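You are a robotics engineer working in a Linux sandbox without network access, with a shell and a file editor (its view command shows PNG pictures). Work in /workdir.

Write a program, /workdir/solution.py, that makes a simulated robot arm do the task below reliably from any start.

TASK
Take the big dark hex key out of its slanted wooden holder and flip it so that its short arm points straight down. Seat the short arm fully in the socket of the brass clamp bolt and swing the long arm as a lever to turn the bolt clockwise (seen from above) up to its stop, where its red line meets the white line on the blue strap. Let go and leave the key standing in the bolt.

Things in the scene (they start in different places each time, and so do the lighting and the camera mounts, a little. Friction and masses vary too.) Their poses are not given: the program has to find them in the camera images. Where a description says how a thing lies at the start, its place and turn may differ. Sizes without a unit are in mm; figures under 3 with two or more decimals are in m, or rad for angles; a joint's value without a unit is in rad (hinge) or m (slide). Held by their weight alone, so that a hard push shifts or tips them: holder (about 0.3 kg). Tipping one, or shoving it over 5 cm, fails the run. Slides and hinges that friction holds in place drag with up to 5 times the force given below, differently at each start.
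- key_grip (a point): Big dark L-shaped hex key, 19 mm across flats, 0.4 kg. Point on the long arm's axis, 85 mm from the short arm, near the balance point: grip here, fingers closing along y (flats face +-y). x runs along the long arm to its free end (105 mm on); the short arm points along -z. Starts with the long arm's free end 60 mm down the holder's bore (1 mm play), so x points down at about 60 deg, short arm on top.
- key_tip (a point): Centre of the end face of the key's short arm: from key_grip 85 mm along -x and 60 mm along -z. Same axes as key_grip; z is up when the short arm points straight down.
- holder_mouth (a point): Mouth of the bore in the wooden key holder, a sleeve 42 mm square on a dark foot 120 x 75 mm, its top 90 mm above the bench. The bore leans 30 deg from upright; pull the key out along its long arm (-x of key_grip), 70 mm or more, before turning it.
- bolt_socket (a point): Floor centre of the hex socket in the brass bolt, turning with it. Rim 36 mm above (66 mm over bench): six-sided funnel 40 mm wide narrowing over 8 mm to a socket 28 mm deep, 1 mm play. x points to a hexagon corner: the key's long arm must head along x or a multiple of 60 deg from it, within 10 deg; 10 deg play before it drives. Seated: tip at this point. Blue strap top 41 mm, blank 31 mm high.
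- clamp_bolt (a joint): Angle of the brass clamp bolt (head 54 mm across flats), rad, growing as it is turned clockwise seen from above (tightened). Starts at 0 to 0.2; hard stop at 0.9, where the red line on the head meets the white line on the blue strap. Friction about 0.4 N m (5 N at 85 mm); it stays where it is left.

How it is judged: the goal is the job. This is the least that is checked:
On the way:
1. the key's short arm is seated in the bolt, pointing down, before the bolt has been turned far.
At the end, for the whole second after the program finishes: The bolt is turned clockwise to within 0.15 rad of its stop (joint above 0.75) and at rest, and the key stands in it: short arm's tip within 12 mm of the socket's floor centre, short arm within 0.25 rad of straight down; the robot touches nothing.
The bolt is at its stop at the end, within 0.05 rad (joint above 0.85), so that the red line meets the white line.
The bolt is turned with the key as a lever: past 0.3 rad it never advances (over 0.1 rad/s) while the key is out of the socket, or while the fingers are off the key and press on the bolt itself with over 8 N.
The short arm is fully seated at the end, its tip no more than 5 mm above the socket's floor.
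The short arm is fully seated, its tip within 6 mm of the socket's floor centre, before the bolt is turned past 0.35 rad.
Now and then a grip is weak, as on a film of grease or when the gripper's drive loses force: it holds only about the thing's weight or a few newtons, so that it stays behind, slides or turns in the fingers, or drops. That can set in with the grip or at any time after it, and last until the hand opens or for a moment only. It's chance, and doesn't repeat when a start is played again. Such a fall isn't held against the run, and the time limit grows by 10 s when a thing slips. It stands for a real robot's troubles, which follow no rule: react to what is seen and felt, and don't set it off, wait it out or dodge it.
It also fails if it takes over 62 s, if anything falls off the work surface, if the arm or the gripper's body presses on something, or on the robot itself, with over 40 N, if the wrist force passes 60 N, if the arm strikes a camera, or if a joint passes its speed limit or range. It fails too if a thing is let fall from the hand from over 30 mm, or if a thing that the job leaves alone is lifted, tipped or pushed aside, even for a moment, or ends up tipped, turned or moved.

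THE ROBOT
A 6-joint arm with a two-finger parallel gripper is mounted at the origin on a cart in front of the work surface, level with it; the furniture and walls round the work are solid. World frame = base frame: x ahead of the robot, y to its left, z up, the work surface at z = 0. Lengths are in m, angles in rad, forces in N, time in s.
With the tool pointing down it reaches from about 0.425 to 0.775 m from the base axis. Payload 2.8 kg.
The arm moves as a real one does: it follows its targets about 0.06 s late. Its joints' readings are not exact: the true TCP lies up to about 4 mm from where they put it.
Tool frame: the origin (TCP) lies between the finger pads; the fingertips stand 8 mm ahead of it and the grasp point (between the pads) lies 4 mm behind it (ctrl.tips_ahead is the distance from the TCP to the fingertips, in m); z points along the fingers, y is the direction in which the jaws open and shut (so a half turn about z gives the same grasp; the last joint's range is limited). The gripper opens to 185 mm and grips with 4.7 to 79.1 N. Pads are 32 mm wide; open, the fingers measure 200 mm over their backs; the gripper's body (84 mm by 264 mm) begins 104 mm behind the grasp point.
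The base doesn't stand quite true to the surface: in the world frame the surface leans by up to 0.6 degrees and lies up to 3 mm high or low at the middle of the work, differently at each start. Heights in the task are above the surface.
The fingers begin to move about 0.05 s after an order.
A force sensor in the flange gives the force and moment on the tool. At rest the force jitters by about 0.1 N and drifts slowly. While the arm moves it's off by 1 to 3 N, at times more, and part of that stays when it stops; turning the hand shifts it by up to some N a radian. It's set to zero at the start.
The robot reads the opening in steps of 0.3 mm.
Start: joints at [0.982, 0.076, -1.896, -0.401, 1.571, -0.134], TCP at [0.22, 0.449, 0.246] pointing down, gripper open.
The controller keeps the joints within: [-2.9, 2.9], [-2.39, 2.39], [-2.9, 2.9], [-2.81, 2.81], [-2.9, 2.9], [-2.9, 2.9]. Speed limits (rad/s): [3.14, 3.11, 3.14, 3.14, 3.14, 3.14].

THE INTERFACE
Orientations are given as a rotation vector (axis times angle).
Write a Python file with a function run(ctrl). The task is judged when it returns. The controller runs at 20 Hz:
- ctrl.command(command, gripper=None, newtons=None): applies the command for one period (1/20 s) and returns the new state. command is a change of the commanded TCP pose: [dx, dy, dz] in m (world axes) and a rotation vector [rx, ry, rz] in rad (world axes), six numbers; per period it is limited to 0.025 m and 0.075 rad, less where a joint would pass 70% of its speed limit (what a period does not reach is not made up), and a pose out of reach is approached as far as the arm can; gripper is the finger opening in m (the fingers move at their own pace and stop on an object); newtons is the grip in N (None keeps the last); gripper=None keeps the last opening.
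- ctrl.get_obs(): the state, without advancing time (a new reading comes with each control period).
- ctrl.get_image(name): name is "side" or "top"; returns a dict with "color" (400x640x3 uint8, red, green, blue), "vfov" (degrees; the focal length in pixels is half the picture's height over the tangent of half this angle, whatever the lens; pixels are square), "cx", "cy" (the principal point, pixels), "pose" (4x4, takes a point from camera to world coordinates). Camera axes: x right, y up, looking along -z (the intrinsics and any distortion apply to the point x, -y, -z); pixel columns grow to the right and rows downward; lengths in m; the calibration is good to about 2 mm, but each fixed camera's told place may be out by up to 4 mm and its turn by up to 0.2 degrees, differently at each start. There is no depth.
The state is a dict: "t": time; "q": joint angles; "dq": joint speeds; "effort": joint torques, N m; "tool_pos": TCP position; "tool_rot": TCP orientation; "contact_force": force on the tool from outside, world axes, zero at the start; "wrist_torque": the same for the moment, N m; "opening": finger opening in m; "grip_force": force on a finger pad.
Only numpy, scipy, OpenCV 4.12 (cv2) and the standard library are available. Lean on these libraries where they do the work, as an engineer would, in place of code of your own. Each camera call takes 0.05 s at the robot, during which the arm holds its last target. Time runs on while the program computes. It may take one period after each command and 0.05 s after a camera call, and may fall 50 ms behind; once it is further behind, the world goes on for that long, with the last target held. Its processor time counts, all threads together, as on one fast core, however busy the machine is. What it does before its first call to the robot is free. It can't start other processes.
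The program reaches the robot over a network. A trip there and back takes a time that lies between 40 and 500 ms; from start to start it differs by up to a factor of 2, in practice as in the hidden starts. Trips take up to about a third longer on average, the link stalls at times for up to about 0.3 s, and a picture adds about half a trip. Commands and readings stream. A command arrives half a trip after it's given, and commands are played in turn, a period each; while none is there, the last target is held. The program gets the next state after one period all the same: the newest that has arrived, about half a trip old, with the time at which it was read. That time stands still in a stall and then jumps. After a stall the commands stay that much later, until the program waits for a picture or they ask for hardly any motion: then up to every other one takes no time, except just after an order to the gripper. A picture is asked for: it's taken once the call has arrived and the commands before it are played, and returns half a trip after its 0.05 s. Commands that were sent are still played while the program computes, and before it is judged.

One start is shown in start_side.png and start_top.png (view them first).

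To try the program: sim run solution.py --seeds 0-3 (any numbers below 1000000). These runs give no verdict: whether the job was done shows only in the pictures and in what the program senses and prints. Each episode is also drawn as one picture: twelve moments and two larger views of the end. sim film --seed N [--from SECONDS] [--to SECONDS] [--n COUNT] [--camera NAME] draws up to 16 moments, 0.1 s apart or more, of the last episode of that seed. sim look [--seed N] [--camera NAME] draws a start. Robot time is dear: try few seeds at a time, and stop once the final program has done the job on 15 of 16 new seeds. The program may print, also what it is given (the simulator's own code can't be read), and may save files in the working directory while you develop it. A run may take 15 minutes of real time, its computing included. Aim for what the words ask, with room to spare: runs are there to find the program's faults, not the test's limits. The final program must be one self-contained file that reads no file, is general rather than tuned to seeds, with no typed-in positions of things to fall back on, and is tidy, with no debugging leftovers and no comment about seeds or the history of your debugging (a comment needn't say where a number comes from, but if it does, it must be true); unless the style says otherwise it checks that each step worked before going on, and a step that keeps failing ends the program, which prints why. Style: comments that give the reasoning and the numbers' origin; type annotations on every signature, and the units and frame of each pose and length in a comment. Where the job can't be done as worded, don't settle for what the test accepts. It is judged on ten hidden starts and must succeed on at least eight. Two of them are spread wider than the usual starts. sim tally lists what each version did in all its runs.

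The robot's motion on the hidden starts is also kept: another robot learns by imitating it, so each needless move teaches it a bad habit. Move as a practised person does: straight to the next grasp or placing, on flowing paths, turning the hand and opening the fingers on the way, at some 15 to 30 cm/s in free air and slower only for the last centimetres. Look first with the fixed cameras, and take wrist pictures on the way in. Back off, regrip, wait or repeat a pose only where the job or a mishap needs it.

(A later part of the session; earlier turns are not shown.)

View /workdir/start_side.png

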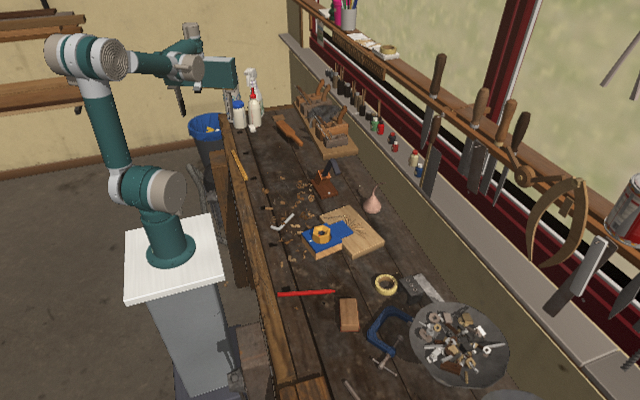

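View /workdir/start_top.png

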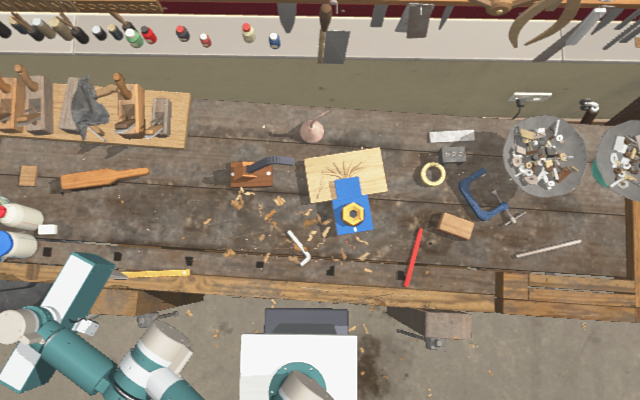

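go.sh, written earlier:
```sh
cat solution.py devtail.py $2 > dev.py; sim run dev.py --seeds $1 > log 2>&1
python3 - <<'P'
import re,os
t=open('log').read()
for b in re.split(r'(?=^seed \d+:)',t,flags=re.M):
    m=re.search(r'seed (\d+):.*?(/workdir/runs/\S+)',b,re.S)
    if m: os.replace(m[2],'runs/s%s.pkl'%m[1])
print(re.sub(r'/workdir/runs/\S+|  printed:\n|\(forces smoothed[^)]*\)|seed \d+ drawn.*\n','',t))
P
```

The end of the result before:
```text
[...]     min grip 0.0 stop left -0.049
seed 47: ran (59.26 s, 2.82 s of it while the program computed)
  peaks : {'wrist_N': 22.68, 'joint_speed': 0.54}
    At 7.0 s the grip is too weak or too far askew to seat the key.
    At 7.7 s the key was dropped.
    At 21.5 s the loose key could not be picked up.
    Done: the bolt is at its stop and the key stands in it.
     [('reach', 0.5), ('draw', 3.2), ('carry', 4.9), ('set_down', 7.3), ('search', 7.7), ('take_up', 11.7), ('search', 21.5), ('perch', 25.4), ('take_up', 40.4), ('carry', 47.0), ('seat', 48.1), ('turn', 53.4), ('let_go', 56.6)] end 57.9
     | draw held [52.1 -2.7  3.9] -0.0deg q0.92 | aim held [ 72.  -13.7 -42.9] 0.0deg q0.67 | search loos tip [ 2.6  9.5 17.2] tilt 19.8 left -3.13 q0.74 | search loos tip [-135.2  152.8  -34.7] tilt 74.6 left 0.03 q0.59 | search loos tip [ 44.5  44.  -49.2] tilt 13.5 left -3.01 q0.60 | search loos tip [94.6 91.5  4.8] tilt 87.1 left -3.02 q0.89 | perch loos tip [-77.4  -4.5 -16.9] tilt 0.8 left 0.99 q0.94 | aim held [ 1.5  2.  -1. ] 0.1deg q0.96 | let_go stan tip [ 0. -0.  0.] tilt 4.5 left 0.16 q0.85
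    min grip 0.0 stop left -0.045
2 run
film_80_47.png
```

```bash
cd /workdir && cat solution.py | sed -n 1,520p
```

```bash
cd /workdir && cat grab.py off.py dv.py go.sh; ls data; sim run grab.py --seeds 42; sim look --seed 42
```

```text
"""Draw the big hex key from its holder, seat it in the clamp bolt and turn the bolt to its stop.

Units are m, rad, N and s. A pose is a 4x4 matrix. Frames:
  world  the robot's base: x ahead, y left, z up, the bench at z = 0.
  key    the task's key_grip: x along the long arm to its free end, short arm along -z.
  clamp  on the bench under the bolt's axis, x along the strap towards the blank.
  tool   the TCP: z along the fingers, y the way the jaws move.

Both fixed cameras are used by fitting the outlines of known shapes. They are made to agree
at the bolt, so that the key in the hand can be lined up with the socket whatever the errors
of the cameras and the arm. The last millimetres and the stop are found by feel.
"""
from __future__ import annotations

from collections import Counter
from dataclasses import dataclass
from itertools import product
from typing import Any, Callable, Optional, Sequence

import cv2
import numpy as np
from scipy.ndimage import convolve1d, map_coordinates
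from scipy.optimize import least_squares
from scipy.spatial.transform import Rotation

Array = np.ndarray
Step = Optional[Callable[[], Any]]  # the next stage of the job, None when it is done

# Sizes from the task (m, rad).
KEY_WIDTH = 0.019
KEY_WEIGHT = 3.9                           # N
KEY_END = 0.105                            # free end of the long arm, key x
KEY_TIP = np.array([-0.085, 0.0, -0.060])  # end of the short arm, key frame
BORE_DEPTH = 0.060
RIM_Z, FLOOR_Z = 0.066, 0.030              # the socket's rim and floor above the bench
FUNNEL_DEPTH = 0.008
BOLT_STOP = 0.9
BOLT_PLAY = np.radians(10)

# Sizes measured in the camera pictures (m, rad).
KEY_BEND = 0.016                # radius of the elbow's centre line
STOWED_Z = 0.116                # height of the key's origin in the holder
STOWED_PITCH = np.radians(58)   # the key sags 2 degrees in the bore's play
MOUTH_X = KEY_END - BORE_DEPTH  # where the stowed key leaves the bore, key x

# The arm (m), fitted to its joint and TCP readings.
SHOULDER_Z, UPPER_ARM, FOREARM, WRIST_LINK, HAND, SIDE_OFFSET = 0.264, 0.364, 0.278, 0.212, 0.272, 0.067
SENSOR_BEHIND = 0.225  # force sensor behind the TCP, from the ratio of moment to force in contact
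JOINT_RANGE = np.array([2.9, 2.39, 2.9, 2.81, 2.9, 2.9])

PERIOD = 0.05
GRIP_FORCE = 79.0  # all there is: the pads must resist the key's twisting while it is seated
GRIP_X = -0.008    # key x of the grip: near the balance point, which the short arm puts at -0.012
GRIP_DEPTH = 0.012  # the key's axis lies this far behind the TCP, well inside the pads
OPEN = 0.065        # leaves over 20 mm on either side of the key
STANDOFF = 0.08     # the straight last stretch of the way to the key, along the fingers
FAST, NEAR = 0.27, 0.10  # m/s in free air, and close to things
UP = np.array([0.0, 0.0, 1.0])
WORK_AREA = np.array([[0.30, -0.48], [0.79, 0.48]])  # world x, y: the bench within reach, up to the wall


class Failure(Exception):
    """A step cannot be completed; the message says why."""


# ---------------------------------------------------------------- geometry

def pose(position: Sequence[float], yaw: float = 0.0, pitch: float = 0.0, roll: float = 0.0) -> Array:
    """Pose from a position and turns about z, then the new y, then the new x."""
    result = np.eye(4)
    result[:3, :3] = Rotation.from_euler("ZYX", [yaw, pitch, roll]).as_matrix()
    result[:3, 3] = position
    return result


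def place(frame: Array, points: Array) -> Array:
    """Points given in a frame, expressed in that frame's parent."""
    return np.asarray(points) @ frame[:3, :3].T + frame[:3, 3]


def heading(frame: Array) -> float:
    """Direction of a frame's x axis, seen from above."""
    return float(np.arctan2(frame[1, 0], frame[0, 0]))


def wrap(angle: float, span: float = 2 * np.pi) -> float:
    """The angle brought within half a span of zero."""
    return (angle + span / 2) % span - span / 2


def hexagon(across_flats: float) -> Array:
    """Corners of a hexagon that has one on its first axis."""
    angles = np.arange(6) * np.pi / 3
    return across_flats / np.sqrt(3) * np.c_[np.cos(angles), np.sin(angles)]


def key_shape(end: float = KEY_END, tip: float = KEY_TIP[2]) -> list[Array]:
    """Convex pieces of the key (key frame), from x = end on the long arm to z = tip on the short."""
    corners = hexagon(KEY_WIDTH - 0.001)  # it looks 1 mm slimmer: edge pixels take the background's hue
    bend = [(KEY_TIP[0] + KEY_BEND * (1 - np.sin(a)), KEY_BEND * (np.cos(a) - 1), a)
            for a in np.linspace(0, np.pi / 2, 4)]
    rings = [np.c_[x - corners[:, 0] * np.sin(a), corners[:, 1], z + corners[:, 0] * np.cos(a)]
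             for x, z, a in [(end, 0.0, 0.0), *bend, (KEY_TIP[0], tip, np.pi / 2)]]
    return [np.vstack(pair) for pair in zip(rings, rings[1:])]


def key_spine(end: float = KEY_END) -> Array:
    """Points along the key's centre line (key frame), the long arm up to x = end."""
    return np.vstack([np.linspace([end - 0.005, 0, 0], [-0.072, 0, 0], 12),
                      np.linspace([KEY_TIP[0], 0, -0.013], KEY_TIP + 0.005 * UP, 6)])


def upright_key(tip: Array, yaw: float) -> Array:
    """World pose of the key with its short arm straight down and its tip at a world point."""
    return pose(tip, yaw) @ pose(-KEY_TIP)


# The key's height and lean (world pose, but for x, y and heading) in the holder.
STOWED = pose(STOWED_Z * UP, pitch=STOWED_PITCH)
# It also stands on a flat surface, short arm down, on its two ends: their lower edges are
# 180 mm apart along x and 50 mm along z, which puts the origin 38 mm up.
ON_BOTH_ENDS = pose(0.038 * UP, pitch=np.arctan2(0.050, 0.180))

# The strap's plate and tongue (widths and lengths measured in the pictures), and the top of
# the bolt's head; clamp frame.
STRAP = [np.array(list(product((-0.05, 0.05), (-0.05, 0.05), (0.031, 0.041)))),
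         np.array(list(product((0.05, 0.105), (-0.035, 0.035), (0.031, 0.041))))]
HEAD_TOP = [np.c_[hexagon(0.056), np.full(6, RIM_Z)]]  # 54 mm, but so bright that it looks 2 mm larger
# Boxes (low and high corner, tool frame) round what can hide the key: the gripper's body, the
# bracket on its side and the wrist (the last two sized from the pictures).
HAND_BOXES = np.array([[[-0.045, -0.135, -0.190], [0.045, 0.135, -0.105]],
                       [[-0.095, -0.025, -0.135], [-0.040, 0.025, -0.090]],
                       [[-0.045, -0.045, -0.320], [0.045, 0.045, -0.190]]])


# ---------------------------------------------------------------- seeing

def sample(image: Array, pixels: Array) -> Array:
    """Image values at fractional (column, row) positions."""
    return map_coordinates(image, [pixels[..., 1], pixels[..., 0]], order=1, mode="nearest")


class View:
    """One picture, with its camera and maps (0 to 1) of the colours that matter."""

    def __init__(self, shot: dict[str, Any], shift: Array, tool: Array, opening: float) -> None:
        """shift (m, world) corrects the camera's told place; tool and opening say where the hand is."""
        self.to_tool = np.linalg.inv(tool)
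        finger = np.array([[-0.019, opening / 2 + 0.001, -0.110], [0.019, opening / 2 + 0.011, 0.011]])
        self.boxes = np.array([*HAND_BOXES, finger, finger * [1, -1, 1]])
        colour = shot["color"].astype(np.float32)
        self.axes = shot["pose"][:3, :3]
        self.position = shot["pose"][:3, 3] + shift
        self.focal = colour.shape[0] / 2 / np.tan(np.radians(shot["vfov"]) / 2)
        self.centre = np.array([shot["cx"], shot["cy"]])
        # Log ratios of the channels ignore shadows; taking off the bench's removes the light's tint.
        logs = np.log(colour + 8)
        grid = np.array(list(product(np.linspace(0.35, 0.75, 25), np.linspace(-0.3, 0.3, 25), [0.0])))
        self.blueness, self.redness = (
            ratio - np.median(sample(ratio, self.project(grid)))
            for ratio in (logs[..., 2] - logs[..., 0], logs[..., 0] - logs[..., 1]))
        # In the pictures the key is 0.3 to 0.4 bluer than the bench and the strap over 1; the
        # teal arm lacks red far more than the key does.
        self.key = (np.interp(self.blueness, [0, 0.28, 0.5, 0.8], [0, 1, 1, 0])
                    * np.interp(self.redness, [-0.45, -0.3], [0, 1])).astype(np.float32)
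        self.strap = np.clip(self.blueness, 0, 1)
        self.brass = colour[..., 0] / 160  # the head's lit top has about 160 more red than the strap
        self.bare = ((abs(self.blueness) < 0.22) & (abs(self.redness) < 0.08)).astype(np.float32)
        # Key-coloured bars about as wide as the key (6 px), but not large grey areas.
        self.bars = cv2.GaussianBlur(self.key, (0, 0), 1.5) - cv2.blur(self.key, (21, 21))

    def project(self, points: Array) -> Array:
        """Pixels of world points."""
        local = (points - self.position) @ self.axes
        return self.centre + self.focal * local[..., :2] * [1, -1] / -local[..., 2:]

    def lift(self, pixels: Array, height: float) -> Array:
        """World points at the given height that are seen at these pixels."""
        flat = (pixels - self.centre) / self.focal
        rays = np.c_[flat[:, 0], -flat[:, 1], -np.ones(len(flat))] @ self.axes.T
        return self.position + rays * (height - self.position[2]) / rays[:, 2:]

    def find(self, mask: Array, height: float) -> Array:
        """World points, at the given height, of the mask's pixels that lie in the work area."""
        points = self.lift(np.argwhere(mask)[:, ::-1], height)
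        return points[np.all((points[:, :2] > WORK_AREA[0]) & (points[:, :2] < WORK_AREA[1]), axis=1)]

    def sees(self, points: Array) -> Array:
        """For each world point, whether the hand leaves the line from it to the camera free."""
        starts = place(self.to_tool, points)[..., None, None, :]
        crossings = (self.boxes - starts) / (place(self.to_tool, self.position) - starts)
        enter, leave = crossings.min(axis=-2).max(axis=-1), crossings.max(axis=-2).min(axis=-1)
        return ~np.any((enter < leave) & (leave > 0), axis=-1)

    def outline(self, shape: list[Array], frame: Array) -> tuple[Array, Array]:
        """Visible points on a shape's silhouette (its own frame) and their outward normals (pixels)."""
        hulls, points, normals = [], [], []
        for piece in shape:
            pixels = self.project(place(frame, piece)).astype(np.float32)
            order = cv2.convexHull(pixels, returnPoints=False)[:, 0]
            sides = np.roll(pixels[order], -1, axis=0) - pixels[order]
            lengths = np.linalg.norm(sides, axis=1) + 1e-6
            outward = np.c_[sides[:, 1], -sides[:, 0]] / lengths[:, None]
            hulls.append((outward, np.sum(pixels[order] * outward, axis=1)))
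            for start, end, length, normal in zip(piece[order], np.roll(piece[order], -1, axis=0), lengths, outward):
                # Short sides are sampled more densely: they alone fix a bar's place along its length.
                count = int(max(length / 1.5, min(2 * length, 8)))
                points.extend(start + (end - start) * (i + 0.5) / count for i in range(count))
                normals.extend([normal] * count)
        points, normals = np.array(points), np.array(normals)
        beside = self.project(place(frame, points)) + normals
        free = np.all([(beside @ outward.T - offsets).max(axis=1) > 0 for outward, offsets in hulls], axis=0)
        free &= self.sees(place(frame, points))
        return points[free], normals[free]


def find_edges(image: Array, pixels: Array, normals: Array, reach: float) -> tuple[Array, Array]:
    """Where the image falls most steeply within reach (px) along each normal, and by how much."""
    steps = np.arange(-reach - 1, reach + 1.01, 0.25)
    profiles = sample(image, pixels[:, None] + steps[:, None] * normals[:, None])
    falls, steps = profiles[:, :-8] - profiles[:, 8:], steps[4:-4]  # over 2 px
    strongest = falls.max(axis=1, keepdims=True)
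    peak = steps[np.argmax(falls * (1 - 0.3 * (steps / reach) ** 2), axis=1)]  # nearer edges first
    weights = np.clip(falls - strongest / 2, 0, None) * (abs(steps - peak[:, None]) <= 1.25) + 1e-9
    return pixels + normals * (weights @ steps / weights.sum(axis=1))[:, None], strongest[:, 0]


def fit(targets: Sequence[tuple[View, Array]], shape: list[Array], frame_of: Callable[[Array], Array],
        count: int, reaches: Sequence[float] = (4, 2.5, 2)) -> tuple[Array, float]:
    """Fit a shape's outline to the edges in colour maps.

    frame_of turns count parameters, all zero at the first guess, into the shape's world pose.
    Returns the pose and the share of the outline that lies within 1 px of an edge.
    """
    parameters, share = np.zeros(count), 0.0
    for reach in reaches:
        frame, matches, total = frame_of(parameters), [], 0
        for view, image in targets:
            points, normals = view.outline(shape, frame)
            edges, strength = find_edges(image, view.project(place(frame, points)), normals, reach)
            clear = strength > 0.3  # hidden stretches have no edge
            matches.append((view, points[clear], normals[clear], edges[clear]))
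            total += len(points)
        if sum(len(match[1]) for match in matches) < 20:
            return frame, 0.0

        def misses(trial: Array) -> Array:
            """Distances (px) from the outline to its edges."""
            moved = frame_of(trial)
            return np.concatenate([np.sum((v.project(place(moved, p)) - e) * n, axis=1) for v, p, n, e in matches])

        result = least_squares(misses, parameters, loss="cauchy", f_scale=reach / 5, x_scale="jac", max_nfev=8)
        parameters, share = result.x, float(np.sum(abs(result.fun) < 1) / total)
    return frame_of(parameters), share


def best_key_pose(views: Sequence[View], frames: Array, end: float = KEY_END) -> Array:
    """Of many world poses, the one whose centre line runs most along key-coloured bars."""
    points = np.einsum("nij,kj->nki", frames[:, :3, :3], key_spine(end)) + frames[:, None, :3, 3]
    return frames[np.argmax(sum(sample(view.bars, view.project(points)).mean(axis=1) for view in views))]


def fit_key(views: Sequence[View], shape: list[Array], frame_of: Callable[[Array], Array],
            count: int) -> tuple[Array, float]:
    """Fit the key's outline in both pictures at once."""
    return fit([(view, view.key) for view in views], shape, frame_of, count)


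def find_resting_key(views: Sequence[View], rest: Array, end: float) -> tuple[Array, float]:
    """Search the bench for the key, given its height and lean as the pose rest.

    end is the key x up to which the long arm shows. Returns the world pose and the fit's share.
    """
    top = views[0]
    anchor = place(rest, [-0.060, 0, 0])  # a point of the long arm that always shows
    bars = top.bars > 0.3
    bars[1::2], bars[:, 1::2] = False, False  # every other pixel (5 mm) is fine enough
    spots = top.find(bars, anchor[2])
    if not len(spots):
        return rest, 0.0
    turned = np.array([pose([0, 0, 0], yaw) @ pose(-anchor) @ rest for yaw in np.radians(range(0, 360, 6))])
    frames = np.tile(turned, (len(spots), 1, 1))
    frames[:, :3, 3] += np.repeat(spots, len(turned), axis=0)
    guess = best_key_pose(views, frames, end)
    centre = guess[:3, 3]
    return fit_key(views, key_shape(end), lambda p: pose(centre + p[:3], p[3]) @ pose(-centre) @ guess, 4)


def find_held_key(views: Sequence[View], expected: Array) -> tuple[Array, float]:
    """World pose of the key between the pads, and the fit's share.

    The pads fix its y axis, but it may have slid and turned about y from the expected pose.
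    """
    shape = key_shape()

    def shifted(guess: Array) -> tuple[Array, float]:
        """The best fit that keeps the guess's orientation."""
        # A free yaw, dropped afterwards, absorbs the cameras' 1 to 2 mm of disagreement across
        # the long arm, which would otherwise slide the tip along the side camera's line of sight.
        key, share = fit_key(views, shape, lambda p: guess @ pose(p[:3], p[3]), 4)
        return pose(place(key, KEY_TIP) - place(guess, KEY_TIP)) @ guess, share

    tcp = np.linalg.inv(views[0].to_tool)[:3, 3]
    pinch = place(np.linalg.inv(expected), tcp)  # the point of the key frame that was at the TCP

    def slide(found: tuple[Array, float]) -> float:
        """How far (m) that point has moved, beyond the 8 mm that the cameras and the arm may be out."""
        return max(0.0, float(np.linalg.norm(place(found[0], pinch) - tcp)) - 0.008)

    in_place = shifted(expected)
    if in_place[1] > 0.8 and slide(in_place) < 0.003:
        return in_place
    slides = np.array([pose([x, 0, z]) for x, z in product(np.arange(-0.06, 0.096, 0.005), np.arange(-0.02, 0.041, 0.005))])
    turns = np.array([expected @ pose(pinch, pitch=pitch) @ pose(-pinch) for pitch in np.radians(range(-99, 100, 3))])
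    guesses = [best_key_pose(views, frames) for frames in (expected @ slides, turns, (turns[:, None] @ slides).reshape(-1, 4, 4))]
    # Seen end-on, a turn and a slide look alike, so the smaller slip wins unless the other fits clearly better.
    return max(zip([in_place, *map(shifted, guesses)], (0, 0.02, 0.04, 0.06)),
               key=lambda option: option[0][1] - option[1] - min(0.1, 6 * slide(option[0])))[0]


def find_loose_key(views: Sequence[View], rests: Sequence[Array]) -> tuple[Array, float]:
    """World pose of a key that lies roughly in one of the ways given (see find_resting_key), and the fit's share."""
    guess, _ = max((find_resting_key(views, rest, KEY_END) for rest in rests), key=lambda found: found[1])
    for _ in range(2):  # it may lean on something, so free all six degrees
        guess, share = fit_key(views, key_shape(), lambda p, start=guess: start @ pose(p[:3], *p[3:]), 6)
    return guess, share


def find_standing_key(views: Sequence[View], floor: Array) -> tuple[Array, float]:
    """World pose of a key standing in the socket whose floor centre is given, and the fit's share."""
    def at_depth(rise: float) -> tuple[Array, float]:
        """The best fit with the tip this far (m) above the floor."""
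        frames = [pose(floor + rise * UP, yaw, np.radians(4)) for yaw in np.radians(range(0, 360, 3))]
        guess = best_key_pose(views, np.array(frames) @ pose(-KEY_TIP))
        shape = key_shape(tip=KEY_TIP[2] + RIM_Z - FLOOR_Z - rise)
        return fit_key(views, shape, lambda p: guess @ pose(KEY_TIP, *p) @ pose(-KEY_TIP), 3)

    # Seen end-on, a key that has stuck on the way down looks much like a seated one that leans,
    # so a higher seat has to fit clearly better.
    found = {rise: at_depth(rise) for rise in (0.0, 0.01, 0.02)}
    return found[max(found, key=lambda rise: found[rise][1] - 8 * rise)]


def find_strap(view: View, guess: Array) -> Array:
    """World pose of the clamp as one camera sees it."""
    # The cameras can disagree by 15 mm, too much for the fit: first slide the guess to where
    # the picture is blue just inside the outline and not just outside.
    points, normals = view.outline(STRAP, guess)
    slides = np.array(list(product(np.arange(-0.024, 0.025, 0.003), np.arange(-0.024, 0.025, 0.003), [0.0])))
    pixels = view.project(place(guess, points) + slides[:, None])
    contrast = sample(view.strap, pixels - 1.5 * normals) - sample(view.strap, pixels + 1.5 * normals)
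    start = pose(slides[np.argmax(contrast.sum(axis=1))]) @ guess
    frame, share = fit([(view, view.strap)], STRAP, lambda p: start @ pose([p[0], p[1], 0], p[2]), 3)
    if share < 0.5:
        raise Failure("the blue strap's outline was not recognised")
    return frame


def guess_strap(top: View) -> Array:
    """Rough world pose of the clamp from the largest strap-blue patch."""
    count, labels = cv2.connectedComponents((top.strap > 0.75).astype(np.uint8))
    largest = np.argsort(np.bincount(labels.ravel())[1:])[::-1][:6] + 1
    points = max((top.find(labels == label, 0.041) for label in largest), key=len, default=np.empty((0, 3)))
    if len(points) < 400:  # the whole strap covers 1200 px
        raise Failure("the blue strap was not found")
    offsets = points - points.mean(axis=0)
    along = np.linalg.svd(offsets, full_matrices=False)[2][0]
    reach = offsets @ along
    width = np.linalg.norm(np.cross(offsets, along), axis=1)
    along *= -np.copysign(1, reach[width > 0.04].sum())  # the plate is the wide end
    # The bolt's hole moves the patch's centroid to 27 mm from the bolt.
    return pose((points.mean(axis=0) - 0.027 * along) * [1, 1, 0], np.arctan2(along[1], along[0]))


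def find_oil_can(top: View) -> list[Array]:
    """World position of the copper oil can, if there is one. Its hue is too close to the bench's for crowded()."""
    pink = (top.redness > 0.03) & (top.redness < 0.2) & (top.redness + top.blueness > -0.01)
    density = cv2.blur(pink.astype(np.float32), (17, 17))  # a square that fits in its 65 mm body
    points = top.find(density > 0.6, 0.02)
    return [np.median(points, axis=0)] if len(points) else []


def crowded(views: Sequence[View], points: Array) -> Array:
    """For each world point, whether it may be inside something: no camera sees bare bench beyond it."""
    # Blurring ignores the shavings.
    return np.all([sample(cv2.blur(view.bare, (7, 7)), view.project(points)) < 0.3 for view in views], axis=0)


# ---------------------------------------------------------------- moving

FINGERS_DOWN = np.diag([1.0, -1.0, -1.0, 1.0])  # a half turn about x


def joints(tools: Array) -> Array:
    """Joint angles for a stack of world tool poses, in the arm's starting posture; NaN if out of reach."""
    fingers = tools[:, :3, 2]
    centre = tools[:, :3, 3] - HAND * fingers
    with np.errstate(invalid="ignore"):
        base = np.arctan2(centre[:, 1], centre[:, 0]) - np.arcsin(SIDE_OFFSET / np.hypot(centre[:, 0], centre[:, 1]))
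        outward = np.c_[np.cos(base), np.sin(base), 0 * base]
        sideways = np.cross(UP, outward)
        link = np.cross(fingers, sideways)
        link /= np.linalg.norm(link, axis=1, keepdims=True)
        wrist = centre - WRIST_LINK * link
        out, high = np.sum(wrist * outward, axis=1), wrist[:, 2] - SHOULDER_Z
        elbow = np.arccos((out ** 2 + high ** 2 - UPPER_ARM ** 2 - FOREARM ** 2) / (2 * UPPER_ARM * FOREARM))
    shoulder = np.arctan2(out, high) - np.arctan2(FOREARM * np.sin(elbow), UPPER_ARM + FOREARM * np.cos(elbow))
    return np.c_[base, shoulder, -elbow,
                 np.arctan2(np.sum(link * outward, axis=1), link[:, 2]) - shoulder - elbow,
                 np.arccos(-np.sum(fingers * sideways, axis=1)),
                 np.arctan2(-np.sum(tools[:, :3, 1] * link, axis=1), np.sum(tools[:, :3, 0] * link, axis=1))]


def joint_margin(tools: Sequence[Array]) -> float:
    """The least room (rad) that any joint has in these tool poses; negative if none."""
    angles = joints(np.array(tools))
    straight = -angles[:, 2] - 0.3  # the last 0.3 rad of the elbow add just 7 mm of reach
    return float(np.nan_to_num(np.c_[JOINT_RANGE - abs(angles), straight], nan=-1.0).min())


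def to_vector(tool: Array) -> Array:
    """A tool pose as position, yaw, pitch and roll (zero for fingers down).

    Yaw is counted so that going linearly between two such vectors keeps the last joint in range.
    """
    angles = Rotation.from_matrix((tool @ FINGERS_DOWN)[:3, :3]).as_euler("ZYX")
    base, *_, last = np.nan_to_num(joints(tool[None])[0])
    angles[0] = base - last + wrap(angles[0] - base + last)
    return np.r_[tool[:3, 3], angles]


def to_tools(vectors: Array) -> Array:
    """The tool poses for a stack of vectors."""
    tools = np.tile(np.eye(4), (len(vectors), 1, 1))
    tools[:, :3, :3] = Rotation.from_euler("ZYX", vectors[:, 3:]).as_matrix()
    tools[:, :3, 3] = vectors[:, :3]
    return tools @ FINGERS_DOWN


def leg(start: Array, end: Array) -> Array:
    """Vectors along the straight line between two, bowed out only as far as needed to pass the base."""
    along = np.linspace(0, 1, 31)[:, None]
    straight = start + along * (end - start)
    outward = np.r_[straight[15, :2] / np.linalg.norm(straight[15, :2]), 0, 0, 0, 0]
    for bow in np.arange(0, 0.16, 0.01):
        line = straight + 4 * along * (1 - along) * bow * outward
        # On the way the arm is to be no more folded than at the ends or than it is at its least
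        # reach of 0.425 m, where the elbow is bent by about 2.55 rad.
        radii, bends = np.hypot(line[:, 0], line[:, 1]), -joints(to_tools(line))[:, 2]
        if radii.min() > min(radii[0], radii[-1], 0.435) - 0.01 and not bends.max() > max(bends[0], bends[-1], 2.55) + 0.03:
            break
    return line


class Arm:
    """The controller, with the commanded tool pose kept in self.target (world)."""

    def __init__(self, ctrl: Any) -> None:
        """Start from the pose that the arm reports."""
        self.ctrl = ctrl
        self.state = ctrl.get_obs()
        self.target = self.tool

    @property
    def tool(self) -> Array:
        """The tool's world pose as last read."""
        result = pose(self.state["tool_pos"])
        result[:3, :3] = Rotation.from_rotvec(self.state["tool_rot"]).as_matrix()
        return result

    @property
    def wrench(self) -> Array:
        """Force (N) and moment about the sensor (N m), world axes."""
        return np.r_[self.state["contact_force"], self.state["wrist_torque"]]

    @property
    def holding(self) -> bool:
        """Whether the fingers are still held apart by the key."""
        return self.state["opening"] > 0.6 * KEY_WIDTH

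    @property
    def firm(self) -> bool:
        """Whether the pads squeeze the key (19 mm across flats, 22 across corners) with most of the force ordered."""
        return self.holding and self.state["opening"] < 0.023 and self.state["grip_force"] > GRIP_FORCE / 2

    def step(self, target: Array, opening: Optional[float] = None) -> None:
        """Command a tool pose, and perhaps a finger opening, for one period."""
        turn = Rotation.from_matrix(target[:3, :3] @ self.target[:3, :3].T).as_rotvec()
        self.state = self.ctrl.command(np.r_[target[:3, 3] - self.target[:3, 3], turn],
                                       gripper=opening, newtons=None if opening is None else GRIP_FORCE)
        self.target = target

    def wait(self, done: Callable[[], bool], limit: float, opening: Optional[float] = None) -> bool:
        """Hold still, after an order to the fingers if one is given, until done() or for limit s."""
        for tick in range(round(limit / PERIOD)):
            self.step(self.target, opening if tick == 0 else None)
            if done():
                return True
        return False

    def rest_wrench(self) -> Array:
        """The wrench averaged over two periods, as the zero for the contact that follows."""
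        first = self.wrench
        self.step(self.target)
        return (first + self.wrench) / 2

    def move(self, *legs: tuple[Array, float], opening: Optional[float] = None,
             alarm: Optional[Callable[[], bool]] = None) -> bool:
        """Flow through (tool pose, speed in m/s) legs. Returns False if alarm() made it stop short."""
        path, times = [to_vector(self.target)], [0.0]
        for tool, speed in legs:
            line = leg(path[-1], to_vector(tool))
            angles = joints(to_tools(line))
            if not np.all(abs(angles) < JOINT_RANGE):
                raise Failure("the way to the next pose leaves the arm's range")
            change = np.diff(line, axis=0)
            # Turns stay under the controller's 1.5 rad/s and joints under its 2.2 rad/s, so that
            # no command is cut short.
            durations = np.max([np.linalg.norm(change[:, :3], axis=1) / speed,
                                np.linalg.norm(change[:, 3:], axis=1) / min(1.25, 5 * speed),
```

```text
import numpy as np, pickle, os, time
def run(ctrl):
    d={n:ctrl.get_image(n) for n in ("top","side")}
    name='/workdir/data/%.5f.pkl'%d['top']['pose'][0,3]
    pickle.dump(d,open(name,'wb'))
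    print(name)
from solution import *; from dv import load
import time,pickle,solution
np.set_printoptions(precision=3,suppress=True,linewidth=200)
o=pickle.load(open('runs/s16.pkl','rb'))['log'][0][2]
class C:
    def __init__(s,d): s.d=d
    def get_obs(s): return o
    def get_image(s,n): return s.d[n]
cr=solution.crowding;R=[]
solution.crowding=lambda v,p:(R.append(cr(v,p)),R[-1])[1]
for i in range(24):
    R.clear();t=time.process_time();j=Job(C(load(i)));p=j.plan
    print(i,j.floor,'start %.0f'%np.degrees(p.start),p.grasp[:3,0],np.round(R,2),'%.2f'%(time.process_time()-t))
import cv2,pickle,numpy as np
def load(i): return pickle.load(open('data/s%02d.pkl'%i,'rb'))
def proj(im,P):
    T=im['pose'];f=200/np.tan(np.radians(im['vfov'])/2)
    c=(np.asarray(P)-T[:3,3])@T[:3,:3]
    return np.stack([im['cx']+f*c[...,0]/-c[...,2],im['cy']-f*c[...,1]/-c[...,2]],-1)
def back(im,uv,z):
    T=im['pose'];f=200/np.tan(np.radians(im['vfov'])/2)
    d=T[:3,:3]@np.array([(uv[0]-im['cx'])/f,-(uv[1]-im['cy'])/f,-1]);return T[:3,3]+d*(z-T[2,3])/d[2]
def crop(im,P,h=32,s=8,img=None):
    u,v=np.round(proj(im,P)).astype(int);a=im['color'][:,:,::-1] if img is None else img
    return cv2.resize(a[v-h:v+h,u-h:u+h],None,fx=s,fy=s,interpolation=cv2.INTER_CUBIC),(u-h,v-h)
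def tool(o):
    from scipy.spatial.transform import Rotation
    T=np.eye(4);T[:3,3]=o['tool_pos'];T[:3,:3]=Rotation.from_rotvec(o['tool_rot']).as_matrix();return T
def mkview(p,L,c):
    from solution import View
    return View(p[c],L['job']['shifts'][c],tool(p['obs']),p['obs']['opening'])
cat solution.py devtail.py $2 > dev.py; sim run dev.py --seeds $1 > log 2>&1
python3 - <<'P'
import re,os
t=open('log').read()
for b in re.split(r'(?=^seed \d+:)',t,flags=re.M):
    m=re.search(r'seed (\d+):.*?(/workdir/runs/\S+)',b,re.S)
    if m: os.replace(m[2],'runs/s%s.pkl'%m[1])
print(re.sub(r'/workdir/runs/\S+|  printed:\n|\(forces smoothed[^)]*\)|seed \d+ drawn.*\n','',t))
P
s00.pkl
s01.pkl
s02.pkl
s03.pkl
s04.pkl
s05.pkl
s06.pkl
s07.pkl
s08.pkl
s09.pkl
s10.pkl
s11.pkl
s12.pkl
s13.pkl
s14.pkl
s15.pkl
s16.pkl
s17.pkl
s18.pkl
s19.pkl
s20.pkl
s21.pkl
s22.pkl
s23.pkl
seed 42: ran (1.59 s)
  peaks (forces smoothed over 0.04 s; joint_speed as a share of its limit): {'wrist_N': 0.02, 'joint_speed': 0.0}
  printed:
    /workdir/data/0.30831.pkl
1 run
picture: /workdir/pics/look_1.png
```

```bash
cd /workdir && mv data/0.30831.pkl data/s42.pkl; sed -n 520,1100p solution.py
```

View /workdir/pics/look_1.png

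```text
                                np.linalg.norm(change[:, 3:], axis=1) / min(1.25, 5 * speed),
                                abs(np.diff(angles, axis=0)).max(axis=1) / 1.7], axis=0)
            path.extend(line[1:])
            times.extend(times[-1] + np.cumsum(durations + 1e-6))
        # Averaging over 0.35 s rounds the corners and eases the start and the stop.
        window = np.hanning(9)[1:-1]
        ticks = np.arange(-2, times[-1] / PERIOD + 4) * PERIOD
        vectors = np.array([np.interp(ticks, times, column) for column in np.transpose(path)]).T
        vectors = convolve1d(vectors, window / window.sum(), axis=0, mode="nearest")
        for tick, tool in enumerate(to_tools(vectors)):
            self.step(tool, opening if tick == 0 else None)
            if alarm and alarm():
                velocity = vectors[tick] - vectors[max(tick - 1, 0)]
                for braking in to_tools(vectors[tick] + np.outer([0.6, 0.85], velocity)):
                    self.step(braking)
                return False
        return True

    def touch(self, tool: Array) -> None:
        """Creep towards a tool pose; on meeting something, stop and take the load off it."""
        zero, start = self.rest_wrench()[:3], self.target[:3, 3]
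        if not self.move((tool, 0.006), alarm=lambda: np.linalg.norm(self.wrench[:3] - zero) > 3):
            back = start - tool[:3, 3]
            # The target is 2 to 3 mm past the contact by the time that it has been felt.
            self.move((pose(0.0035 * back / np.linalg.norm(back)) @ self.target, 0.03))

    def close(self) -> bool:
        """Close on the key; True once it is held firmly."""
        return self.wait(lambda: self.firm, 1.2, opening=0.0)

    def release(self, opening: float = OPEN) -> None:
        """Open until the pads are well clear of the key."""
        if not self.wait(lambda: self.state["opening"] > (opening + KEY_WIDTH) / 2, 2.0, opening=opening):
            raise Failure("the fingers do not open")


# ---------------------------------------------------------------- the job

def grasp(x: float, depth: float, tilt: float, reverse: bool, roll: float = 0.0) -> Array:
    """Tool pose in the key frame for a grip at x on the long arm, its axis depth behind the TCP.

    The hand leans by tilt towards the elbow, is rolled about the long arm, and is half turned if reverse.
    """
    return pose([x, 0, 0], pitch=-tilt, roll=roll) @ pose(-depth * UP, np.pi * reverse) @ FINGERS_DOWN


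def backed_off(tool: Array, distance: float) -> Array:
    """The tool pose drawn back along the fingers."""
    return tool @ pose(-distance * UP)


def lean(frame: Array) -> float:
    """Angle of a frame's z axis from the vertical, up or down."""
    return float(np.arccos(min(1.0, abs(frame[2, 2]))))


@dataclass
class Plan:
    """How the key is held and which way its long arm swings."""

    grasp: Array  # tool pose in the key frame
    start: float  # world heading of the long arm when it is seated
    stop: float   # and when the bolt meets its stop


class Job:
    """The stages of the task. Each returns the stage that is to follow."""

    PULL = BORE_DEPTH + 0.025  # the free end comes 25 mm clear of the bore
    HOVER = 0.016              # tip above the rim for the look before seating; twice the worst error
    PERCHED = pose((RIM_Z + KEY_WIDTH / 2) * UP)  # the long arm lying on the bolt's head
    PERCH_GRIP_X = 0.044       # key x at which the pads then clear the head by 5 mm

    def __init__(self, ctrl: Any) -> None:
        """Look at the scene and plan."""
        self.arm = Arm(ctrl)
        self.home = self.arm.target  # here the arm hides nothing from the cameras
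        self.mishaps: Counter[str] = Counter()
        self.shifts = {"top": np.zeros(3), "side": np.zeros(3)}
        views = self.look()
        self.locate_bolt(views)
        # self.key is the key's world pose where it last rested.
        self.key, share = find_resting_key(views, STOWED, MOUTH_X)
        if share < 0.5:
            raise Failure("the key was not found in its holder")
        # Upright things of about 30 mm radius that the lever must miss (world positions), the holder first.
        self.obstacles = [place(self.key, [MOUTH_X, 0, 0]), *find_oil_can(views[0])]
        self.first_views = views
        self.plan = self.plan_from_holder()
        self.held = self.plan.grasp  # tool pose in the key frame, as last seen
        self.unloaded = np.zeros(6)  # the wrench with the key held clear of everything

    # ---- looking and planning

    def look(self) -> list[View]:
        """Take the top and the side picture."""
        shots = {name: self.arm.ctrl.get_image(name) for name in self.shifts}
        self.arm.state = self.arm.ctrl.get_obs()
        return [View(shots[name], shift, self.arm.tool, self.arm.state["opening"]) for name, shift in self.shifts.items()]

    def locate_bolt(self, views: list[View]) -> None:
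        """Find the socket and the bolt's angle, and shift both cameras so that they agree on them."""
        top, side = views
        from_top = find_strap(top, guess_strap(top))
        from_side = find_strap(side, from_top)
        # A corner of the head lies along the strap at angle 0, and the bolt starts at 0.1 +- 0.1.
        head, share = fit([(top, top.brass)], HEAD_TOP, lambda p: from_top @ pose([p[0], p[1], 0], p[2] - 0.1),
                          3, (3, 2.5, 2, 2, 2))
        if share < 0.4:
            raise Failure("the bolt's head was not recognised")
        self.strap_heading = heading(from_top)
        self.bolt_angle = wrap(self.strap_heading - heading(head), np.pi / 3)
        # The side camera looks along y at a slant, so it counts for less in y.
        centre = from_top[:3, 3] + (from_side[:3, 3] - from_top[:3, 3]) * [0.5, 0.25, 0]
        self.floor = centre + FLOOR_Z * UP  # world position of the socket's floor centre
        for name, view, seen in zip(self.shifts, views, (from_top, from_side)):
            self.shifts[name] = centre - seen[:3, 3]
            view.position += self.shifts[name]

    def choose_plan(self, grasps: Sequence[tuple[Array, float]], lifted: Array) -> Plan:
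        """Of (grasp, extra cost) pairs and the socket's six headings, the one with room and the least turning.

        The key is to be gripped at self.key and first brought to the world pose lifted.
        """
        sweep = BOLT_STOP - self.bolt_angle + BOLT_PLAY
        options = []
        for sixth in range(6):
            start = self.strap_heading - self.bolt_angle + sixth * np.pi / 3
            keys = [upright_key(self.floor, yaw) for yaw in np.linspace(start, start - sweep - 0.1, 12)]
            swept = np.vstack([place(key, key_spine(KEY_END + 0.005)) for key in keys])
            gap = min(WORK_AREA[1, 0] - swept[:, 0].max(),
                      *(np.linalg.norm((swept - spot)[:, :2], axis=1).min() - 0.03 for spot in self.obstacles))
            # Just beyond the lever's end, and level with its underside; the clamp is all nearer in.
            # The holder, with the key still in it in those pictures, is covered by the gap.
            ends = np.array([place(key, [KEY_END + 0.012, 0, -0.012]) for key in keys])
            crowd = np.mean(crowded(self.first_views, ends) & (np.linalg.norm(ends - self.obstacles[0], axis=1) > 0.15))
            for hold, extra in grasps:
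                tools = [self.arm.target] + [key @ hold for key in (self.key, lifted, *keys)]
                turning = abs(np.diff([to_vector(tool)[3] for tool in tools[:4]])).sum()
                margin = joint_margin([*tools[1:], backed_off(tools[1], STANDOFF), pose(0.09 * UP) @ tools[3]])
                # Clutter, less than 0.25 rad of joint room or less than 25 mm of gap soon outweigh any turning.
                cost = turning + extra + 10 * crowd + 20 * max(0.0, 0.25 - margin) + 200 * max(0.0, 0.025 - gap)
                if margin > 0.05 and gap > 0:
                    options.append((cost, Plan(hold, start, start - sweep)))
        if not options:
            raise Failure("there is no room to swing the key within the arm's reach")
        return min(options, key=lambda option: option[0])[1]

    def plan_from_holder(self) -> Plan:
        """Plan for the stowed key.

        Leaning the hand about 25 degrees on the key shares the 58 degree flip between pick and
        seat, which keeps the wrist high and away from its singular pose at both.
        """
        grasps = [(grasp(GRIP_X, GRIP_DEPTH, np.radians(tilt), reverse), np.radians(abs(tilt - 25)))
                  for tilt, reverse in product((15, 25, 33, 40), (False, True))]
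        return self.choose_plan(grasps, self.key @ pose([-self.PULL, 0, 0]))

    def see_held_key(self) -> Optional[Array]:
        """Look at the key in the hand and update self.held. Returns its world pose, or None if it is gone."""
        views = self.look()
        if not self.arm.holding:
            return None
        key, share = find_held_key(views, self.arm.tool @ np.linalg.inv(self.held))
        if share < 0.4:
            raise Failure("something is between the fingers, but the cameras do not recognise the key")
        self.held = np.linalg.inv(key) @ self.arm.tool
        return key

    def over_socket(self, height: float) -> Array:
        """World tool pose that holds the key upright with its tip this far above the rim."""
        return upright_key(self.floor + (RIM_Z - FLOOR_Z + height) * UP, self.plan.start) @ self.held

    # ---- the job when all goes well

    def reach(self) -> Step:
        """Go to the key in its holder, narrowing the fingers on the way."""
        grip = self.key @ self.plan.grasp
        self.arm.move((backed_off(grip, STANDOFF), FAST), (backed_off(grip, 0.025), 0.18), (grip, NEAR), opening=OPEN)
        return self.draw

    def draw(self) -> Step:
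        """Grip the key, pull it out along the bore, and see that it has come along before turning it."""
        arm, self.held = self.arm, self.plan.grasp
        if not arm.close():
            if not arm.holding:
                return self.retry("the fingers closed on nothing", self.search)
            arm.release()
            return self.retry("the grip on the stowed key is weak", self.draw)
        arm.move((self.key @ pose([-self.PULL, 0, 0]) @ self.held, 0.13), alarm=lambda: not arm.firm)
        key = self.see_held_key()
        if key is None:
            return self.retry("the key was dropped", self.search)
        drawn = -place(np.linalg.inv(self.key), key[:3, 3])[0]
        if drawn > BORE_DEPTH + 0.005:
            return self.carry
        # Lower it to the bottom of the bore before letting go, so that it does not fall.
        if drawn > 0.01:
            arm.move((pose((drawn - 0.008) * self.key[:3, 0]) @ arm.target, 0.08))
        arm.release()
        arm.move((self.key @ self.plan.grasp, NEAR))
        return self.retry("the key stayed behind in the holder", self.draw)

    def carry(self) -> Step:
        """Flip the key on the way to the bolt, and stop with its tip just above the funnel."""
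        arm, zero = self.arm, self.arm.wrench[:3]
        # Turning the hand shifts the force reading by up to 10 N; more than that is a collision.
        arm.move((self.over_socket(0.05), FAST), (self.over_socket(self.HOVER), 0.12),
                 alarm=lambda: not arm.holding or np.linalg.norm(arm.wrench[:3] - zero) > 18)
        return self.aim

    def aim(self) -> Step:
        """See where the key really is, relative to the socket and in the hand."""
        arm = self.arm
        key = self.see_held_key() if arm.holding else None
        if key is None:
            return self.retry("the key was dropped", self.search)
        miss = place(key, KEY_TIP) - self.floor - (RIM_Z - FLOOR_Z) * UP
        if not arm.firm or lean(self.over_socket(0.0)) > np.radians(50):
            return self.retry("the grip is too weak or too far askew to seat the key", self.set_down)
        if np.hypot(miss[0], miss[1]) < 0.015 and miss[2] > 0.002 and lean(key) < 0.1:
            return self.seat
        arm.move((pose(max(0.005, 0.03 - miss[2]) * UP) @ arm.target, NEAR),
                 (self.over_socket(0.03), NEAR), (self.over_socket(self.HOVER), NEAR))
        return self.retry("the key has shifted in the fingers", self.aim)

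    def seat(self) -> Step:
        """Lower the short arm into the socket."""
        arm = self.arm
        self.unloaded = arm.rest_wrench()
        sag = arm.tool[:3, 3] - arm.target[:3, 3]  # the readings' steady offset from the target
        at_rim = pose(-sag) @ self.over_socket(0.0)
        arm.move((at_rim, 0.06))
        if self.press(at_rim[2, 3] - (RIM_Z - FLOOR_Z)):
            return self.turn
        key = self.see_held_key()
        if key is None:
            return self.retry("the key was dropped", self.search)
        if place(key, KEY_TIP)[2] < RIM_Z - FUNNEL_DEPTH - 0.012 and lean(key) < 0.2:  # it can stand alone
            return self.retry("the key did not go home in the socket", self.regrip)
        arm.move((pose((RIM_Z + self.HOVER - place(key, KEY_TIP)[2]) * UP) @ arm.target, 0.06))
        # A key that has pivoted under so little force is held too weakly for another try.
        return self.retry("the key did not enter the socket", self.set_down if lean(key) > 0.15 else self.aim)

    def press(self, home_z: float) -> bool:
        """Descend, yielding sideways, until the floor is felt. home_z is the TCP's expected world z then."""
        arm, force, pressing = self.arm, np.zeros(3), 0
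        doubt = 0.007  # the pictures give the tip's height to about 5 mm
        for _ in range(round(7 / PERIOD)):
            force += 0.5 * ((arm.wrench - self.unloaded)[:3] - force)
            ordered, height = arm.target[2, 3] - home_z, arm.tool[2, 3] - home_z
            pressing = pressing + 1 if force[2] > 6.5 and height < doubt else 0
            if pressing >= 2:
                return True
            if not arm.firm or height < -doubt:
                break
            # The arm gives about 12 N per mm and answers 0.2 s late, so contacts are met slowly,
            # the target never runs far ahead of the readings, and forces are followed gently.
            in_bore = doubt < ordered < RIM_Z - FLOOR_Z - FUNNEL_DEPTH - 0.003
            free_speed, lead = (0.022, 0.006) if in_bore else (0.009, 0.0035)
            descent = free_speed * np.clip((6 - force[2]) / 3, 0, 1) + 0.0003 * (9 - force[2])
            if height - ordered > lead:
                descent = min(descent, 0.0)
            # A regripped key leans in the socket's play; it is righted only while that takes little force.
            key = arm.target @ np.linalg.inv(self.held)
            righting = np.clip(np.arcsin(key[2, 0]), -0.005, 0.005) * (np.linalg.norm(force) < 12)
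            key = key @ pose(KEY_TIP, pitch=righting) @ pose(-KEY_TIP)
            arm.step(pose(PERIOD * np.r_[np.clip(0.0006 * force[:2], -0.006, 0.006), -descent]) @ key @ self.held)
        return False

    def swing(self, speed: float, lever_share: float) -> float:
        """One period of clockwise swing (rad/s) about the socket. Returns the bolt's resisting torque (N m).

        The hand yields to every force but the one that delivers lever_share of that torque
        through the long arm; the pads alone are prised open by 2.5 N m.
        """
        arm = self.arm
        # The pads centre the key, so a sideways offset in self.held is an error of the arm, not the grip.
        tip_in_tool = place(np.linalg.inv(self.held), KEY_TIP) * [1, 0, 1]
        load = arm.wrench - self.unloaded
        axis = place(arm.tool, tip_in_tool)
        torque = load[5] + np.cross(place(arm.tool, -SENSOR_BEHIND * UP) - axis, load[:3])[2]
        lever = (arm.tool[:3, 3] - axis) * [1, 1, 0]
        wanted = lever_share * torque * np.cross(UP, lever) / (lever @ lever) + 6 * UP  # 6 N keeps it seated
        give = np.clip((load[:3] - wanted) * [0.0004, 0.0004, 0.00015], -0.008, 0.008)
        pivot = place(arm.target, tip_in_tool)
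        arm.step(pose(pivot + PERIOD * give, -speed * PERIOD) @ pose(-pivot) @ arm.target)
        return float(torque)

    def turn(self) -> Step:
        """Swing the long arm clockwise until the stop is felt where the pictures put it."""
        arm, to_key = self.arm, np.linalg.inv(self.held)
        torques, speed = [], 0.0
        for _ in range(round(8 / PERIOD)):
            ordered, left = (wrap(heading(tool @ to_key) - self.plan.stop) for tool in (arm.target, arm.tool))
            # Brisk at first, then creeping, so that the stop is met with little more than the friction.
            wanted = np.interp(ordered, [0.0, 0.18], [0.09, 0.5])
            if left - ordered > 0.03 + 0.3 * wanted:  # the readings have stalled
                wanted = 0.0
            speed += np.clip(wanted - speed, -0.15, 0.1)
            torque = self.swing(speed, 0.6)
            if not arm.firm or left < -0.2:
                break
            if left > 0.06:
                torques.append(torque)
            elif left < 0.04:
                # The friction is at most 2 N m; what it is here was felt on the way, if the bolt was moving.
                friction = np.median(torques[-6:]) if torques and np.median(torques[-6:]) > 0.25 else 2.0
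                if torque > friction + 0.6:
                    self.ease_off()
                    return self.let_go
            if torque > 3.5:  # far more than the friction, yet not at the stop
                break
        self.ease_off()
        return self.retry("the bolt's stop was not felt with a firm grip", self.regrip)

    def ease_off(self) -> None:
        """Swing back 0.06 rad, well within the socket's play, so that the arm does not spring when it lets go."""
        for speed in (0.0, -0.15, -0.3, -0.3, -0.3, -0.15):
            self.swing(speed, 0.0)

    def let_go(self) -> Step:
        """Open, withdraw, and check that the key stands in the bolt."""
        self.arm.release()
        self.arm.move((pose(0.06 * UP) @ self.arm.target, 0.18))
        key, share = find_standing_key(self.look(), self.floor)
        if share < 0.5:
            raise Failure("the bolt is at its stop, but the key is not seen standing in it")
        if place(key, KEY_TIP)[2] > FLOOR_Z + 0.005:
            return self.retry("the key has ridden up in the socket", self.regrip)
        return None

    # ---- mishaps

    def retry(self, mishap: str, stage: Step) -> Step:
        """Report a mishap and go on with the stage that mends it, unless it keeps happening."""
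        self.mishaps[mishap] += 1
        if self.mishaps[mishap] > 3:
            raise Failure(f"{mishap}, four times")
        print(f"At {self.arm.state['t']:.1f} s {mishap}.")
        return stage

    def regrip(self) -> Step:
        """Take a fresh grip on the key that stands in the socket, and press it home."""
        arm = self.arm
        arm.release()
        key, share = find_standing_key(self.look(), self.floor)
        if share < 0.5:
            return self.retry("the key is not standing in the socket", self.search)
        # The pads would square up a key that leans sideways, so grip it as if it did not.
        tip, self.held = place(key, KEY_TIP), self.plan.grasp
        leaning = pose(tip, heading(key), -np.arcsin(key[2, 0])) @ pose(-KEY_TIP)
        arm.move((leaning @ self.held, NEAR))
        self.unloaded = arm.rest_wrench() - np.r_[KEY_WEIGHT * UP, 0, 0, 0]
        if not arm.close():
            return self.retry("the grip on the standing key is weak", self.regrip)
        if not self.press((upright_key(self.floor, heading(key)) @ self.held)[2, 3]):
            return self.retry("the key did not go home in the socket", self.regrip)
        return self.turn

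    def clear_spot(self, yaw: float) -> Array:
        """World pose for the key to stand on both ends, with this heading, where the bench is barest."""
        top = self.first_views[0]
        patch = np.array(list(product(np.linspace(-0.13, 0.14, 28), np.linspace(-0.05, 0.05, 11), [0.0])))
        spots = [pose([r * np.cos(a), r * np.sin(a), 0], yaw)
                 for r, a in product(np.linspace(0.48, 0.64, 5), np.linspace(-0.8, 0.8, 33))]
        # The gripper's body reaches 0.14 m from the grip, and the tall things are 0.03 m in radius.
        spots = [spot for spot in spots
                 if min(np.linalg.norm((tall - spot[:3, 3])[:2]) for tall in (*self.obstacles, self.floor)) > 0.18
                 and joint_margin([spot @ ON_BOTH_ENDS @ hold for hold in (self.held, self.plan.grasp)]) > 0.1]
        if not spots:
            raise Failure("there is no place to set the key down for a fresh grip")
        return max(spots, key=lambda spot: sample(top.bare, top.project(place(spot, patch))).mean()
                   - 0.3 * np.linalg.norm(spot[:3, 3] - self.floor)) @ ON_BOTH_ENDS

    def set_down(self) -> Step:
        """Stand the key on the bench, where the fingers can open round it and take a fresh grip."""
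        arm = self.arm
        down = self.clear_spot(self.plan.start) @ self.held
        if lean(down) > np.radians(50):
            raise Failure("the key has turned too far in the fingers to be set down")
        if not arm.move((pose(0.03 * UP) @ arm.target, NEAR), (pose(0.13 * UP) @ down, 0.18),
                        (pose(0.04 * UP) @ down, 0.15), (pose(0.012 * UP) @ down, 0.06), alarm=lambda: not arm.holding):
            return self.retry("the key was dropped", self.search)
        arm.touch(pose(-0.012 * UP) @ down)
        key = self.see_held_key()
        if key is None:
            return self.retry("the key was dropped", self.search)
        arm.release(0.04)
        self.key, self.held = pose(key[:3, 3] * [1, 1, 0], heading(key)) @ ON_BOTH_ENDS, self.plan.grasp
        arm.move((self.key @ self.held, NEAR))
        if not arm.close():
            return self.retry("the key could not be gripped afresh", self.search)
        arm.move((pose(0.12 * UP) @ arm.target, 0.15))
        return self.carry

    def search(self) -> Step:
        """Get out of the cameras' way and find where the key has ended up."""
        arm = self.arm
        arm.move((pose(max(0.01, 0.22 - arm.target[2, 3]) * UP) @ arm.target, FAST), (self.home, FAST), opening=OPEN)
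        views = self.look()
        on_its_side = [pose((under + KEY_WIDTH / 2) * UP, roll=roll)  # on the bench, the clamp or the bolt
                       for under, roll in product((0.0, 0.031, RIM_Z), (-np.pi / 2, np.pi / 2))]
        places = [(find_standing_key(views, self.floor), self.return_to_socket),
                  (find_resting_key(views, STOWED, MOUTH_X), self.return_to_holder),
                  (find_loose_key(views, [self.PERCHED, ON_BOTH_ENDS]), self.take_up),
                  (find_loose_key(views, on_its_side), self.take_up)]
        # A loose key is fitted more freely, so the socket and the holder win near ties.
        (self.key, share), stage = max(places, key=lambda found: found[0][1] - 0.05 * (found[1] == self.take_up))
        if share < 0.55:
            raise Failure("the lost key was not found on the bench")
        return stage

    def return_to_socket(self) -> Step:
        """Go to the key that stands in the socket."""
        grip = self.key @ self.plan.grasp
        self.arm.move((pose(0.12 * UP) @ grip, FAST), (pose(0.04 * UP) @ grip, 0.15))
        self.plan.stop += np.pi / 3 * round((heading(self.key) - self.plan.start) / (np.pi / 3) + 0.3)
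        return self.regrip

    def return_to_holder(self) -> Step:
        """Start afresh with the key in its holder."""
        self.plan = self.plan_from_holder()
        return self.reach

    def pick_loose(self, hold: Array) -> bool:
        """Grip the loose key with the tool pose hold (key frame) and lift it, feeling for what it lies on."""
        arm, grip = self.arm, self.key @ hold
        above = backed_off(grip, 0.06)
        arm.move((pose(0.06 * UP) @ above, FAST), (above, 0.18), (backed_off(grip, 0.014), 0.08), opening=0.042)
        arm.touch(grip)
        if not arm.close():
            arm.release(0.042)
            if not arm.close():
                arm.release(0.042)
                arm.move((above, NEAR))
                return False
        self.held = np.linalg.inv(self.key) @ arm.tool
        return arm.move((pose((0.16 - self.key[2, 3]) * UP) @ arm.target, 0.15), alarm=lambda: not arm.holding)

    def take_up(self) -> Step:
        """Pick up a loose key: by its flats if the hand can get at them, else by way of the bolt's head."""
        if lean(self.key) > np.radians(45):
            return self.perch
        # A shallow grip keeps the fingertips clear of the strap or the bench.
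        grasps = [(grasp(self.PERCH_GRIP_X, 0.005, np.radians(25), reverse), 0.0) for reverse in (False, True)]
        self.plan = self.choose_plan(grasps, pose(0.08 * UP) @ self.key)
        if not self.pick_loose(self.plan.grasp):
            return self.retry("the loose key could not be picked up", self.search)
        return self.carry

    def perch(self) -> Step:
        """Lay a key that fell on its side across the bolt's head, the short arm hanging beside the strap.

        On its side it lies on one of the two flats that must be gripped. Let go on the head,
        part way round, it swings upright and both are free.
        """
        arm, side = self.arm, np.sign(self.key[2, 1])
        # The balance point goes over the bolt, and the elbow out over the strap's near end. Rolling
        # to 40 degrees from upright leaves the gripper's body 45 mm above the bench.
        laid = pose(self.floor + (RIM_Z - FLOOR_Z + 0.013) * UP, self.strap_heading,  # on its lower edge
                    roll=side * np.radians(40)) @ pose([-GRIP_X, 0, 0])
        holds = [grasp(self.PERCH_GRIP_X, 0.006, 0.0, reverse, -side * np.pi / 2) for reverse in (False, True)]
        hold = max(holds, key=lambda option: joint_margin([self.key @ option, laid @ option]))
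        if not self.pick_loose(hold):
            return self.retry("the loose key could not be picked up", self.search)
        down = laid @ self.held
        if not arm.move((pose(0.08 * UP) @ down, FAST), (pose(0.008 * UP) @ down, NEAR), alarm=lambda: not arm.holding):
            return self.retry("the key was dropped", self.search)
        arm.touch(pose(-0.008 * UP) @ down)
        arm.release(0.036)
        arm.move((backed_off(arm.target, 0.055), 0.08), (pose(0.1 * UP) @ backed_off(arm.target, 0.07), FAST))
        self.key, share = find_loose_key(self.look(), [self.PERCHED])
        if share < 0.6 or lean(self.key) > np.radians(45):
            return self.retry("the key did not stay on the bolt's head", self.search)
        return self.take_up


def run(ctrl: Any) -> None:
    """Do the job, and print why if it has to be given up."""
    try:
        stage = Job(ctrl).reach
        while stage:
            stage = stage()
        print("Done: the bolt is at its stop and the key stands in it.")
    except Failure as failure:
        print(f"Stopped: {failure}.")
```

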